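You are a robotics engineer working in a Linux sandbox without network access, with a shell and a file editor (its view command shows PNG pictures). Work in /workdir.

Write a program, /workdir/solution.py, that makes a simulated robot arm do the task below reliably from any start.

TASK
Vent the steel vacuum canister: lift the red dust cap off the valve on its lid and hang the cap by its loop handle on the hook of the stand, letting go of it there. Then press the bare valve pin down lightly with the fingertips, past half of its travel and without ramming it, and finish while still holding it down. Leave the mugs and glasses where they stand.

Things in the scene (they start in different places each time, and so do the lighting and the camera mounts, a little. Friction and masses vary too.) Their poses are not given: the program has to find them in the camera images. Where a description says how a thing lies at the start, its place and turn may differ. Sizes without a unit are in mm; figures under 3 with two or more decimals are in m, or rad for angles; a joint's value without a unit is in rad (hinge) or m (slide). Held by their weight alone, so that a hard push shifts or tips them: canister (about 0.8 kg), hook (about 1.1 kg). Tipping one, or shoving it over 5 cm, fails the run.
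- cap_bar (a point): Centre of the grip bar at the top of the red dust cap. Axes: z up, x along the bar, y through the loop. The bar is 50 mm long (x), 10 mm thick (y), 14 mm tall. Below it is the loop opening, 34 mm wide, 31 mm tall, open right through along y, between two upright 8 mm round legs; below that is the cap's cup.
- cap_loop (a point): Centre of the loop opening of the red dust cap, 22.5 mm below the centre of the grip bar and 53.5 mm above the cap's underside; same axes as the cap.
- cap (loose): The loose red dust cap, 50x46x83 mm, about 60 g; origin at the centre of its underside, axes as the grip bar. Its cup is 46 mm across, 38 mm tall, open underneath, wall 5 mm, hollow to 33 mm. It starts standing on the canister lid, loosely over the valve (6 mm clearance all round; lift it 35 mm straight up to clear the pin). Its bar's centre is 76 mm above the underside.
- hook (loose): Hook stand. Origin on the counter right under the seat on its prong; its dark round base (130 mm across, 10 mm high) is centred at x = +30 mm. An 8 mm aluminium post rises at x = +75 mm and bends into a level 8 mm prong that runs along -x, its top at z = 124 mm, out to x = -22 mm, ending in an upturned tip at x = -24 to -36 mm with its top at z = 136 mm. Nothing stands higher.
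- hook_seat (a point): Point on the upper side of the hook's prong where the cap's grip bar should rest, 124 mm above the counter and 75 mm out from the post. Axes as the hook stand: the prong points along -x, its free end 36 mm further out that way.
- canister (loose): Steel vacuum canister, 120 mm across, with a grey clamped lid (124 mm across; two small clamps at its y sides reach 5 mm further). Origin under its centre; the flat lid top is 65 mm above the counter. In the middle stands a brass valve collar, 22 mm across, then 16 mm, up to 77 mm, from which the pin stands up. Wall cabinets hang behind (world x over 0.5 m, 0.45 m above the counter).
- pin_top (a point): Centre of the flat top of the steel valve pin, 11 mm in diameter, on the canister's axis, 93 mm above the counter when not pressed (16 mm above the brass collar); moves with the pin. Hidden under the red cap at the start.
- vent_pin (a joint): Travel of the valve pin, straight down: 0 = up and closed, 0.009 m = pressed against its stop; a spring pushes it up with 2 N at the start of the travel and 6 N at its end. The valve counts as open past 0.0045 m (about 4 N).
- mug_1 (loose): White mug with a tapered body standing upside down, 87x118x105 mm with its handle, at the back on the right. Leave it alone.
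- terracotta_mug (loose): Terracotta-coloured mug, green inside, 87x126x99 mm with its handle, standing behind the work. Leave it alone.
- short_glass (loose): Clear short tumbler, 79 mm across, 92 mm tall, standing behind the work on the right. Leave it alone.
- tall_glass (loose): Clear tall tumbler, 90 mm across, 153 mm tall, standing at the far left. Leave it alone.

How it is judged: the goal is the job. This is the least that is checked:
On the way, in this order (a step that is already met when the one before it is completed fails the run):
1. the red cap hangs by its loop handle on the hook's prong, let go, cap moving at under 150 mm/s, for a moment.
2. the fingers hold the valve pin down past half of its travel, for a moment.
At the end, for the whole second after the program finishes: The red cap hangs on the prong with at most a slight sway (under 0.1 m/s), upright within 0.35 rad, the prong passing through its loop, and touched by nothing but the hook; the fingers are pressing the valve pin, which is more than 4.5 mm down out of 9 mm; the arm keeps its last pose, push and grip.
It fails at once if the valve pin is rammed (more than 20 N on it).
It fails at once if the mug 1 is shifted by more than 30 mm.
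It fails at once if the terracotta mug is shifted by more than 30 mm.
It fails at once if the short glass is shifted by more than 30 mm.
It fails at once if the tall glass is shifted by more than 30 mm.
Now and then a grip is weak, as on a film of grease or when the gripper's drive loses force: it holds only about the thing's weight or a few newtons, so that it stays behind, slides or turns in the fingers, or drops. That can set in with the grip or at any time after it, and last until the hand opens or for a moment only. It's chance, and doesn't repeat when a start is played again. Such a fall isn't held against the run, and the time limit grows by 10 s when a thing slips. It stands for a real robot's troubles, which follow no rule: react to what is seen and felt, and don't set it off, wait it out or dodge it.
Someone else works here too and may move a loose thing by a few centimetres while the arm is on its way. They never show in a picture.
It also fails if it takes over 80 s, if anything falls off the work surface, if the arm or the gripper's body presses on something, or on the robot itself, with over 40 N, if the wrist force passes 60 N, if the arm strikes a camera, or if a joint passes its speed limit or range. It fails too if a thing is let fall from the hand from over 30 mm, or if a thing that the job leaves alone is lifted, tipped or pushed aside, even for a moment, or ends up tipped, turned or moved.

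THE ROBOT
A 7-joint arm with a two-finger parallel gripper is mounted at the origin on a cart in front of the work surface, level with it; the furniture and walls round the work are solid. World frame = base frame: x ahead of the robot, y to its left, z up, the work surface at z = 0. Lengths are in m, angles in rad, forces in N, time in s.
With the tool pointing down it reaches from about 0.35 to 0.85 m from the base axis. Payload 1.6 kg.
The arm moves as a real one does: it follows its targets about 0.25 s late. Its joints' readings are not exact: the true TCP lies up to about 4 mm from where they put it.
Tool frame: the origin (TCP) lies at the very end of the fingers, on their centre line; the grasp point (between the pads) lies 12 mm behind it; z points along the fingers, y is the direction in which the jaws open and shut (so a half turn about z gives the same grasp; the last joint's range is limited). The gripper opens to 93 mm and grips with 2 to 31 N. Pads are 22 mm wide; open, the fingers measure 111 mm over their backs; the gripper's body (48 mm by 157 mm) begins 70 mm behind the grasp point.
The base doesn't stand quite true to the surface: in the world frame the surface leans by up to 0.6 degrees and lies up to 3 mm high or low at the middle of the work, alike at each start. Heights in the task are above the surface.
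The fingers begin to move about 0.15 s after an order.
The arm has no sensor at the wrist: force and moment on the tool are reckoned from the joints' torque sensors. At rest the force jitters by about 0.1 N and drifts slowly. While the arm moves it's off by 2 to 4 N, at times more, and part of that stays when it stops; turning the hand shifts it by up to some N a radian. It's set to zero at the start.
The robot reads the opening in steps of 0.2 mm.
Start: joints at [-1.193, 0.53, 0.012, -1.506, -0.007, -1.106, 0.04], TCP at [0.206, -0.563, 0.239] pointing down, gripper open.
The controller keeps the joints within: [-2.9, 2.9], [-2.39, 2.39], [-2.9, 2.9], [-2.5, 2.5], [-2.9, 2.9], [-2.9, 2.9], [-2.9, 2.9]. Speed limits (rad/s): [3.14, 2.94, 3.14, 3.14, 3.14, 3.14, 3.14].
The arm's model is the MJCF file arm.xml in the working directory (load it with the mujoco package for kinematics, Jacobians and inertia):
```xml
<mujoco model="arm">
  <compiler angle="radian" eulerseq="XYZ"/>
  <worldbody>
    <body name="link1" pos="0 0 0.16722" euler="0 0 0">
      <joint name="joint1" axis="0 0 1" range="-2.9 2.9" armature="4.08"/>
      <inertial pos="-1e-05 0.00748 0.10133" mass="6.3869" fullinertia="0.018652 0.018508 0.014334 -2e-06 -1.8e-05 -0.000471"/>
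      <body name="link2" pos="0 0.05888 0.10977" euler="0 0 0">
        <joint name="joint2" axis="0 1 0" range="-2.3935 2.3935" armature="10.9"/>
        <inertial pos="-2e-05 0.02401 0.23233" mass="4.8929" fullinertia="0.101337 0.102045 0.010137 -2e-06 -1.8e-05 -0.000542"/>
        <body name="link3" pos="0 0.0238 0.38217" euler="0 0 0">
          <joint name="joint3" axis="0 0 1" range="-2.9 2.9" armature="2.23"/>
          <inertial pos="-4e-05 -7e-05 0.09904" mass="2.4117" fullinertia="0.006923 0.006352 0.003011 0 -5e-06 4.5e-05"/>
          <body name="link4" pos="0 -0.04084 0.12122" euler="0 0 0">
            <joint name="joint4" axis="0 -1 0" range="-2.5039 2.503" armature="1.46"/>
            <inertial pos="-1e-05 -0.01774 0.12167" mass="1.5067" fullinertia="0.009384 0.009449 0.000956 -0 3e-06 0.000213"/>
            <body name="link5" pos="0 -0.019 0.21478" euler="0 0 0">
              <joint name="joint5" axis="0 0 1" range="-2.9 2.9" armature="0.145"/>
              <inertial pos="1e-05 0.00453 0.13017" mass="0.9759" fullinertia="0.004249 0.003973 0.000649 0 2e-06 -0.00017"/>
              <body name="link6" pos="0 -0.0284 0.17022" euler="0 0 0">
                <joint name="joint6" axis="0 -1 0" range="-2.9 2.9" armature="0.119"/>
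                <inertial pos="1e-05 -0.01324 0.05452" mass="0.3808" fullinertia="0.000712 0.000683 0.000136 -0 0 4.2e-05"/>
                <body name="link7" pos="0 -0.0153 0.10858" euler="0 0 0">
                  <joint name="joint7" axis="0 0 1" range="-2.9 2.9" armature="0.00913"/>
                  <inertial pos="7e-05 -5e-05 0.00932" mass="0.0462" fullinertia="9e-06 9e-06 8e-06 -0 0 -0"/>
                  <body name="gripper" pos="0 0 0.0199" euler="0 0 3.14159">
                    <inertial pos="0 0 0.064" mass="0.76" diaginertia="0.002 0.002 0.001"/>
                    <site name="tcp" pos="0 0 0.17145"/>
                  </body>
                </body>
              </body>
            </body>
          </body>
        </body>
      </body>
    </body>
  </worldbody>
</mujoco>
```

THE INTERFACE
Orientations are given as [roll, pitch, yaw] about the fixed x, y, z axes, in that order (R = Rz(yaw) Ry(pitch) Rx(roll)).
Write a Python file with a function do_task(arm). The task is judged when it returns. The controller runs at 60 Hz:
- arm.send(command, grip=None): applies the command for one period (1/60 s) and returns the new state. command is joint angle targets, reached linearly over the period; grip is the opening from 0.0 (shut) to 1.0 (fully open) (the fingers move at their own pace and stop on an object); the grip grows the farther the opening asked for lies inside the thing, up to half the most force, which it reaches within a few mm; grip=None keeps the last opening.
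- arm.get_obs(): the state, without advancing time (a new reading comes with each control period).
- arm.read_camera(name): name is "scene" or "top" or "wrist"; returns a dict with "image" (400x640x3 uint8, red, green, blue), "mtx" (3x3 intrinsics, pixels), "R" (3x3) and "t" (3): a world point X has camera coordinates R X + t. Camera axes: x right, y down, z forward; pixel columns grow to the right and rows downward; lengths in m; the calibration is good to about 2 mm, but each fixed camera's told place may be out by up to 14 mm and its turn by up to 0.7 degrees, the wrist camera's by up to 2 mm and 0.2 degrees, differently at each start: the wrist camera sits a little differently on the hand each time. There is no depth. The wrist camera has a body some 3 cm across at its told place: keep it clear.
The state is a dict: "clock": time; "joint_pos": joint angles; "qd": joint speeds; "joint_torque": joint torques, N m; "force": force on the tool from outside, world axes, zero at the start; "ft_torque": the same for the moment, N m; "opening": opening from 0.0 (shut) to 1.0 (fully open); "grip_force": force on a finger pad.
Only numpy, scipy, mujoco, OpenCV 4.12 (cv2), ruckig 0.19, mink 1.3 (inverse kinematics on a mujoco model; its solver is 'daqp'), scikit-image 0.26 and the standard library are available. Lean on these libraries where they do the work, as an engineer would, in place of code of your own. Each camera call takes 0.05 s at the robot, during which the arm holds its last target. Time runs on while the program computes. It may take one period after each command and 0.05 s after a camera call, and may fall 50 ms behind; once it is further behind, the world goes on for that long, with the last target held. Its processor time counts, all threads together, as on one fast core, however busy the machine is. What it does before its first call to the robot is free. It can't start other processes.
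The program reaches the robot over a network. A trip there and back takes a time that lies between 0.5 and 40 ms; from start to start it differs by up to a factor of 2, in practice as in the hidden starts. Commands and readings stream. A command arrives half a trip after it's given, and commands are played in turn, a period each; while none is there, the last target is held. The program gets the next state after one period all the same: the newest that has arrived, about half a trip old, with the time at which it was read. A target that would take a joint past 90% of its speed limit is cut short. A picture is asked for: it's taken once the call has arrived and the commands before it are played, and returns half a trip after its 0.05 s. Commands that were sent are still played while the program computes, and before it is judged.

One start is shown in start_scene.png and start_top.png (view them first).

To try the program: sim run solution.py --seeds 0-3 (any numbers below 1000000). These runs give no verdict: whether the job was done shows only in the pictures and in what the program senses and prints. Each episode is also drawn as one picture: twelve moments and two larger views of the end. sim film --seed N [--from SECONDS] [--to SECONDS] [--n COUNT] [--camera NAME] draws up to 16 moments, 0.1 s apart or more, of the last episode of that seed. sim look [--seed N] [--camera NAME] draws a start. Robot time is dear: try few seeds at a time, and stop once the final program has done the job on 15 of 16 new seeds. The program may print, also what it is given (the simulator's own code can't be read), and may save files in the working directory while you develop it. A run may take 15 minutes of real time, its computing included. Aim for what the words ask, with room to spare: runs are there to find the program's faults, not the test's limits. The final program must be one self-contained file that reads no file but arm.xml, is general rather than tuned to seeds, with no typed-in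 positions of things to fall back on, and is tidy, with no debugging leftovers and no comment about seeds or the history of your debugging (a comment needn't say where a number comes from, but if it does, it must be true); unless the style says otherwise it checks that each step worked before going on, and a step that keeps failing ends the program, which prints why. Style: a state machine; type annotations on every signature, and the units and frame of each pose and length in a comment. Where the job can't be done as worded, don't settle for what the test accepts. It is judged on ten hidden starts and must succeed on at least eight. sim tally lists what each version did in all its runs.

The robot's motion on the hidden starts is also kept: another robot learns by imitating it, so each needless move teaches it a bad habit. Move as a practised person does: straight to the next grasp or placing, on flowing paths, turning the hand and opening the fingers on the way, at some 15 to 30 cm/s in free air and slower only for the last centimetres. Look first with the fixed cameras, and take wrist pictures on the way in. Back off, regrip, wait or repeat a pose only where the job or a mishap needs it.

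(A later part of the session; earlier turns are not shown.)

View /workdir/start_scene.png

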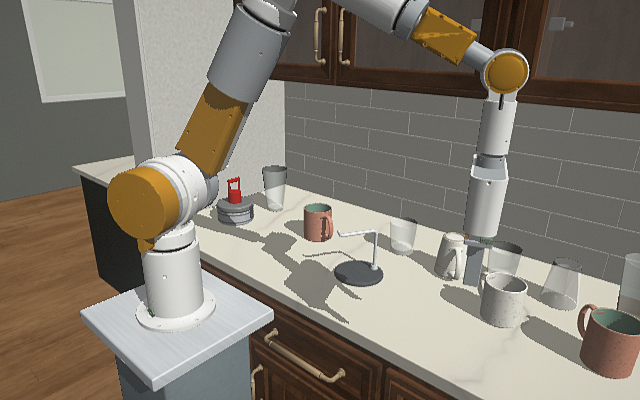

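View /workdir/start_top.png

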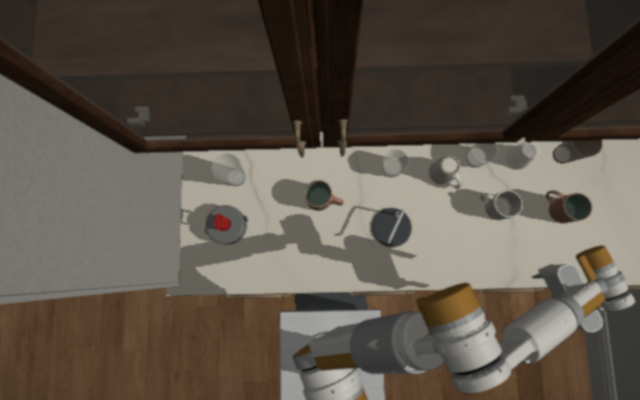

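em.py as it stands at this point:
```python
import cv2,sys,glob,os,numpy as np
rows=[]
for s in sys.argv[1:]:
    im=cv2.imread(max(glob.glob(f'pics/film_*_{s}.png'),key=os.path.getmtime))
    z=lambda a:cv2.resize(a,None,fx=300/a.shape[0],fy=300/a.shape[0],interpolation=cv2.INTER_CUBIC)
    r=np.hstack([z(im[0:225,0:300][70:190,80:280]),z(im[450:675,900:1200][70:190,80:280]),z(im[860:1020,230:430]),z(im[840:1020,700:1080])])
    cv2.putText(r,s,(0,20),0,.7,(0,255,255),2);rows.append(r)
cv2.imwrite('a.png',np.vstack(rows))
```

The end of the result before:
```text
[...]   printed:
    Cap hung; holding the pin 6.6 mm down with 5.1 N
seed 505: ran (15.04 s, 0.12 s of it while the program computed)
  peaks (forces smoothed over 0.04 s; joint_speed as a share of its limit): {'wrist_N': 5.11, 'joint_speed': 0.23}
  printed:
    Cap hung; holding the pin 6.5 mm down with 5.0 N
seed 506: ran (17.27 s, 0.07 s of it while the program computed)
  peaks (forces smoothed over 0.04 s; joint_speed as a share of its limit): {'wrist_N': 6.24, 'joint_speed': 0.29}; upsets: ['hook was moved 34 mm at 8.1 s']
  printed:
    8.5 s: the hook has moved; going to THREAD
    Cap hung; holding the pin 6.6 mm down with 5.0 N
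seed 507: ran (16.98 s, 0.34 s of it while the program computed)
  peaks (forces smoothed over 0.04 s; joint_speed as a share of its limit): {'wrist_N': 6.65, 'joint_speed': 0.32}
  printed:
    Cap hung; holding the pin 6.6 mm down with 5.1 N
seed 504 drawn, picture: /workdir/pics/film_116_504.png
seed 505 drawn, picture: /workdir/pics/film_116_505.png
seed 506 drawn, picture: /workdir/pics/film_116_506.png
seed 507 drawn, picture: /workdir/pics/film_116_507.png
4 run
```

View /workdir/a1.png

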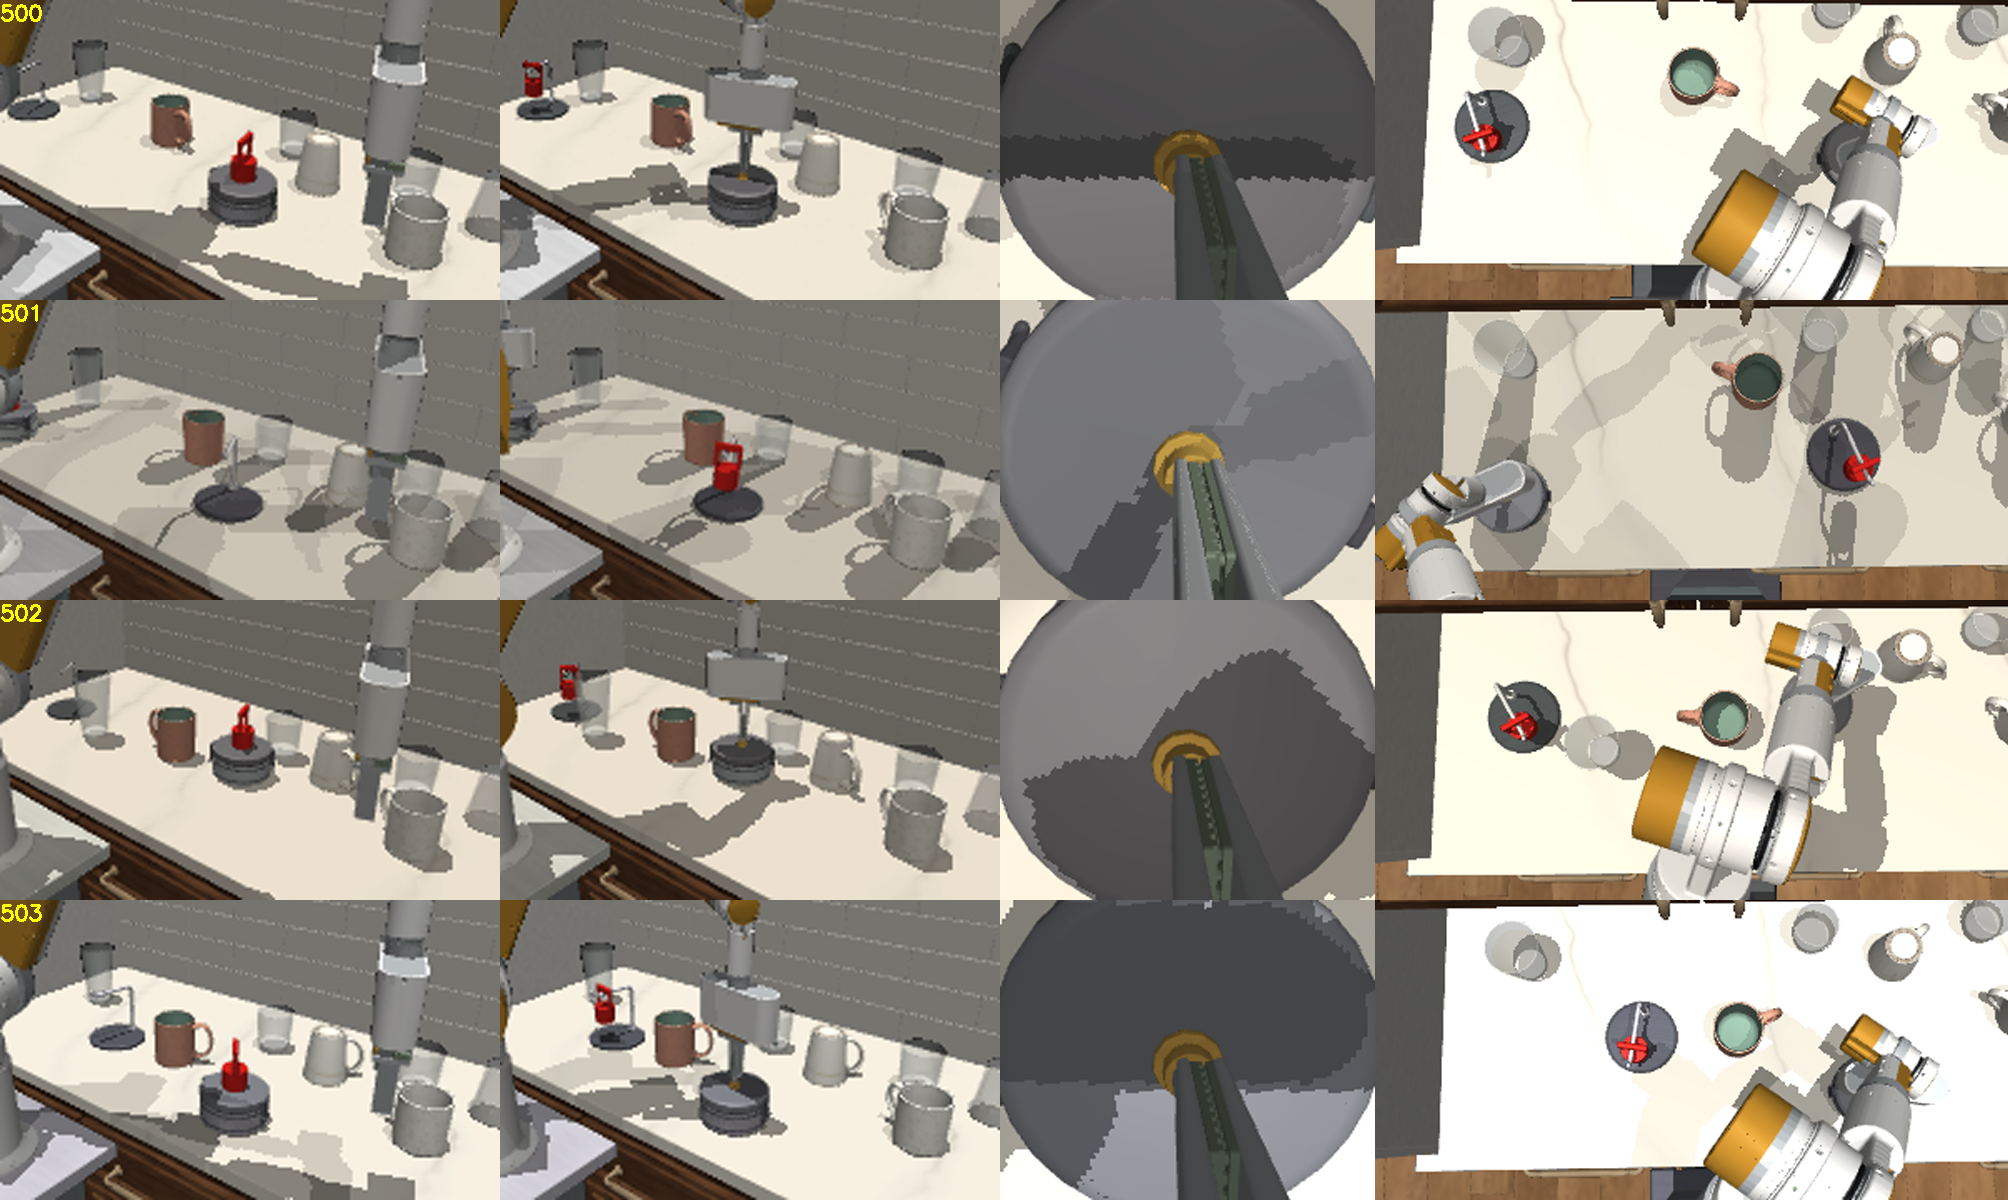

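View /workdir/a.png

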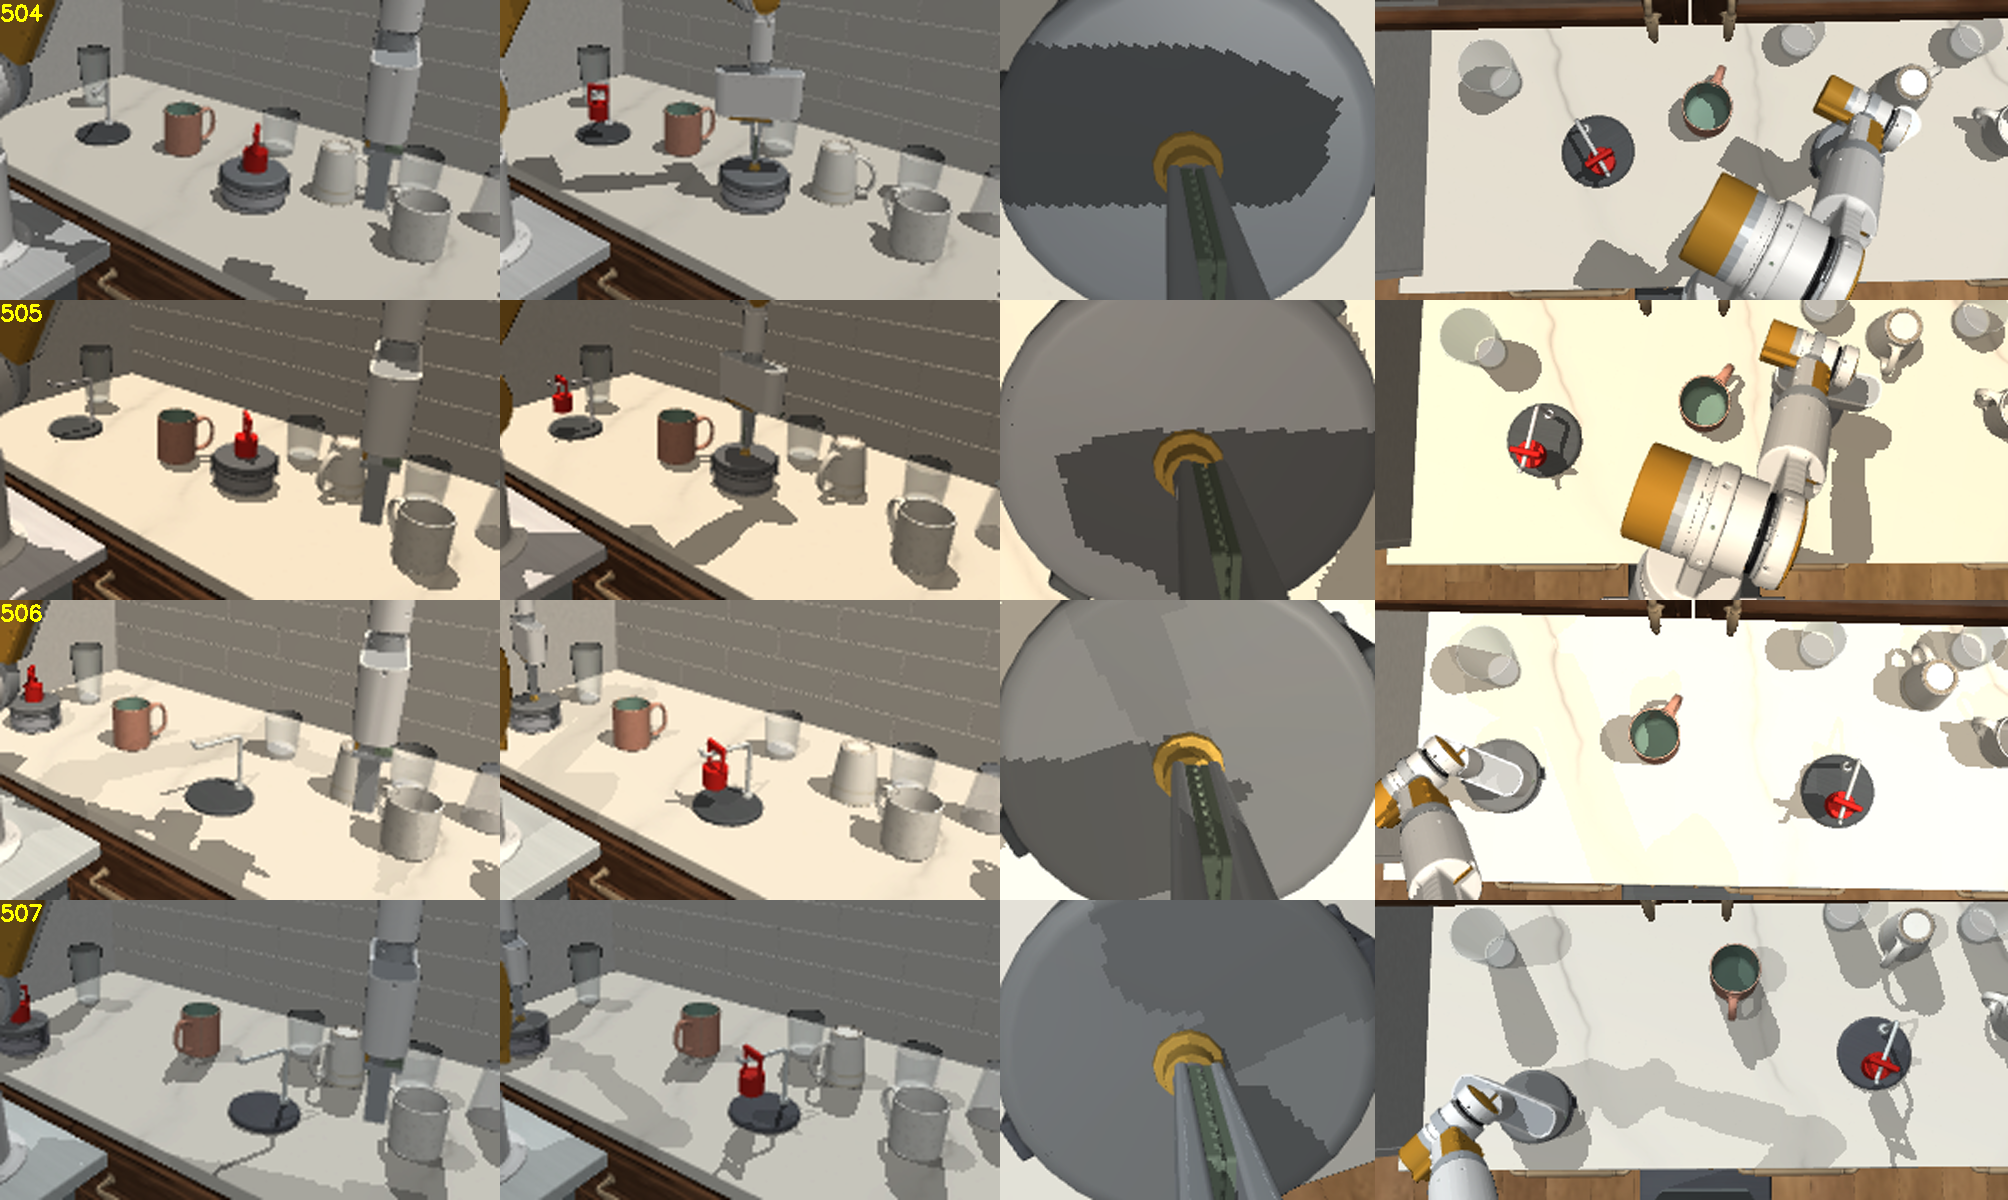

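```bash
cd /workdir && cp $(sim film --seed 502 --from 5.6 --to 11.6 --n 12 --camera wrist | sed 's/picture: //') b0.png; sim run solution.py --seeds 508-511; sim run solution.py --seeds 512-515; python em.py 508 509 510 511; cp a.png a1.png; python em.py 512 513 514 515
```

View /workdir/b0.png

View /workdir/a1.png

View /workdir/a.png

```text
seed 508: ran (25.21 s, 0.3 s of it while the program computed)
  peaks (forces smoothed over 0.04 s; joint_speed as a share of its limit): {'wrist_N': 31.06, 'joint_speed': 0.38}; upsets: ['hook was moved 34 mm at 7.1 s']
  printed:
    7.6 s: the hook has moved; going to THREAD
    7.7 s: the cap slips; going to CHECK_GRIP
    8.3 s: the grip is weak; going to SET_DOWN
    Cap hung; holding the pin 6.6 mm down with 5.0 N
seed 509: ran (15.22 s, 0.19 s of it while the program computed)
  peaks (forces smoothed over 0.04 s; joint_speed as a share of its limit): {'wrist_N': 5.79, 'joint_speed': 0.45}
  printed:
    Cap hung; holding the pin 6.6 mm down with 5.1 N
seed 510: ran (17.0 s, 0.31 s of it while the program computed)
  peaks (forces smoothed over 0.04 s; joint_speed as a share of its limit): {'wrist_N': 5.28, 'joint_speed': 0.27}
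  printed:
    Cap hung; holding the pin 6.6 mm down with 5.1 N
seed 511: ran (16.58 s, 0.3 s of it while the program computed)
  peaks (forces smoothed over 0.04 s; joint_speed as a share of its limit): {'wrist_N': 4.87, 'joint_speed': 0.34}
  printed:
    Cap hung; holding the pin 6.6 mm down with 5.1 N
seed 508 drawn, picture: /workdir/pics/film_120_508.png
seed 509 drawn, picture: /workdir/pics/film_120_509.png
seed 510 drawn, picture: /workdir/pics/film_120_510.png
seed 511 drawn, picture: /workdir/pics/film_120_511.png
4 run
seed 512: ran (16.87 s, 0.28 s of it while the program computed)
  peaks (forces smoothed over 0.04 s; joint_speed as a share of its limit): {'wrist_N': 4.95, 'joint_speed': 0.27}
  printed:
    Cap hung; holding the pin 6.6 mm down with 5.0 N
seed 513: ran (25.19 s, 0.3 s of it while the program computed)
  peaks (forces smoothed over 0.04 s; joint_speed as a share of its limit): {'wrist_N': 28.51, 'joint_speed': 0.48}; upsets: ['hook was moved 31 mm at 8.4 s']
  printed:
    3.9 s: the cap does not follow the hand; going to CHECK_GRIP
    4.5 s: the grip is weak; going to SET_DOWN
    9.5 s: the hook has moved; going to THREAD
    9.6 s: the cap slips; going to CHECK_GRIP
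    10.1 s: the grip is weak; going to SET_DOWN
    Cap hung; holding the pin 6.6 mm down with 5.1 N
seed 514: ran (16.25 s, 0.07 s of it while the program computed)
  peaks (forces smoothed over 0.04 s; joint_speed as a share of its limit): {'wrist_N': 5.35, 'joint_speed': 0.24}
  printed:
    Cap hung; holding the pin 6.6 mm down with 5.1 N
seed 515: ran (14.92 s, 0.1 s of it while the program computed)
  peaks (forces smoothed over 0.04 s; joint_speed as a share of its limit): {'wrist_N': 7.58, 'joint_speed': 0.4}
  printed:
    Cap hung; holding the pin 6.6 mm down with 5.0 N
seed 512 drawn, picture: /workdir/pics/film_124_512.png
seed 513 drawn, picture: /workdir/pics/film_124_513.png
seed 514 drawn, picture: /workdir/pics/film_124_514.png
seed 515 drawn, picture: /workdir/pics/film_124_515.png
4 run
```

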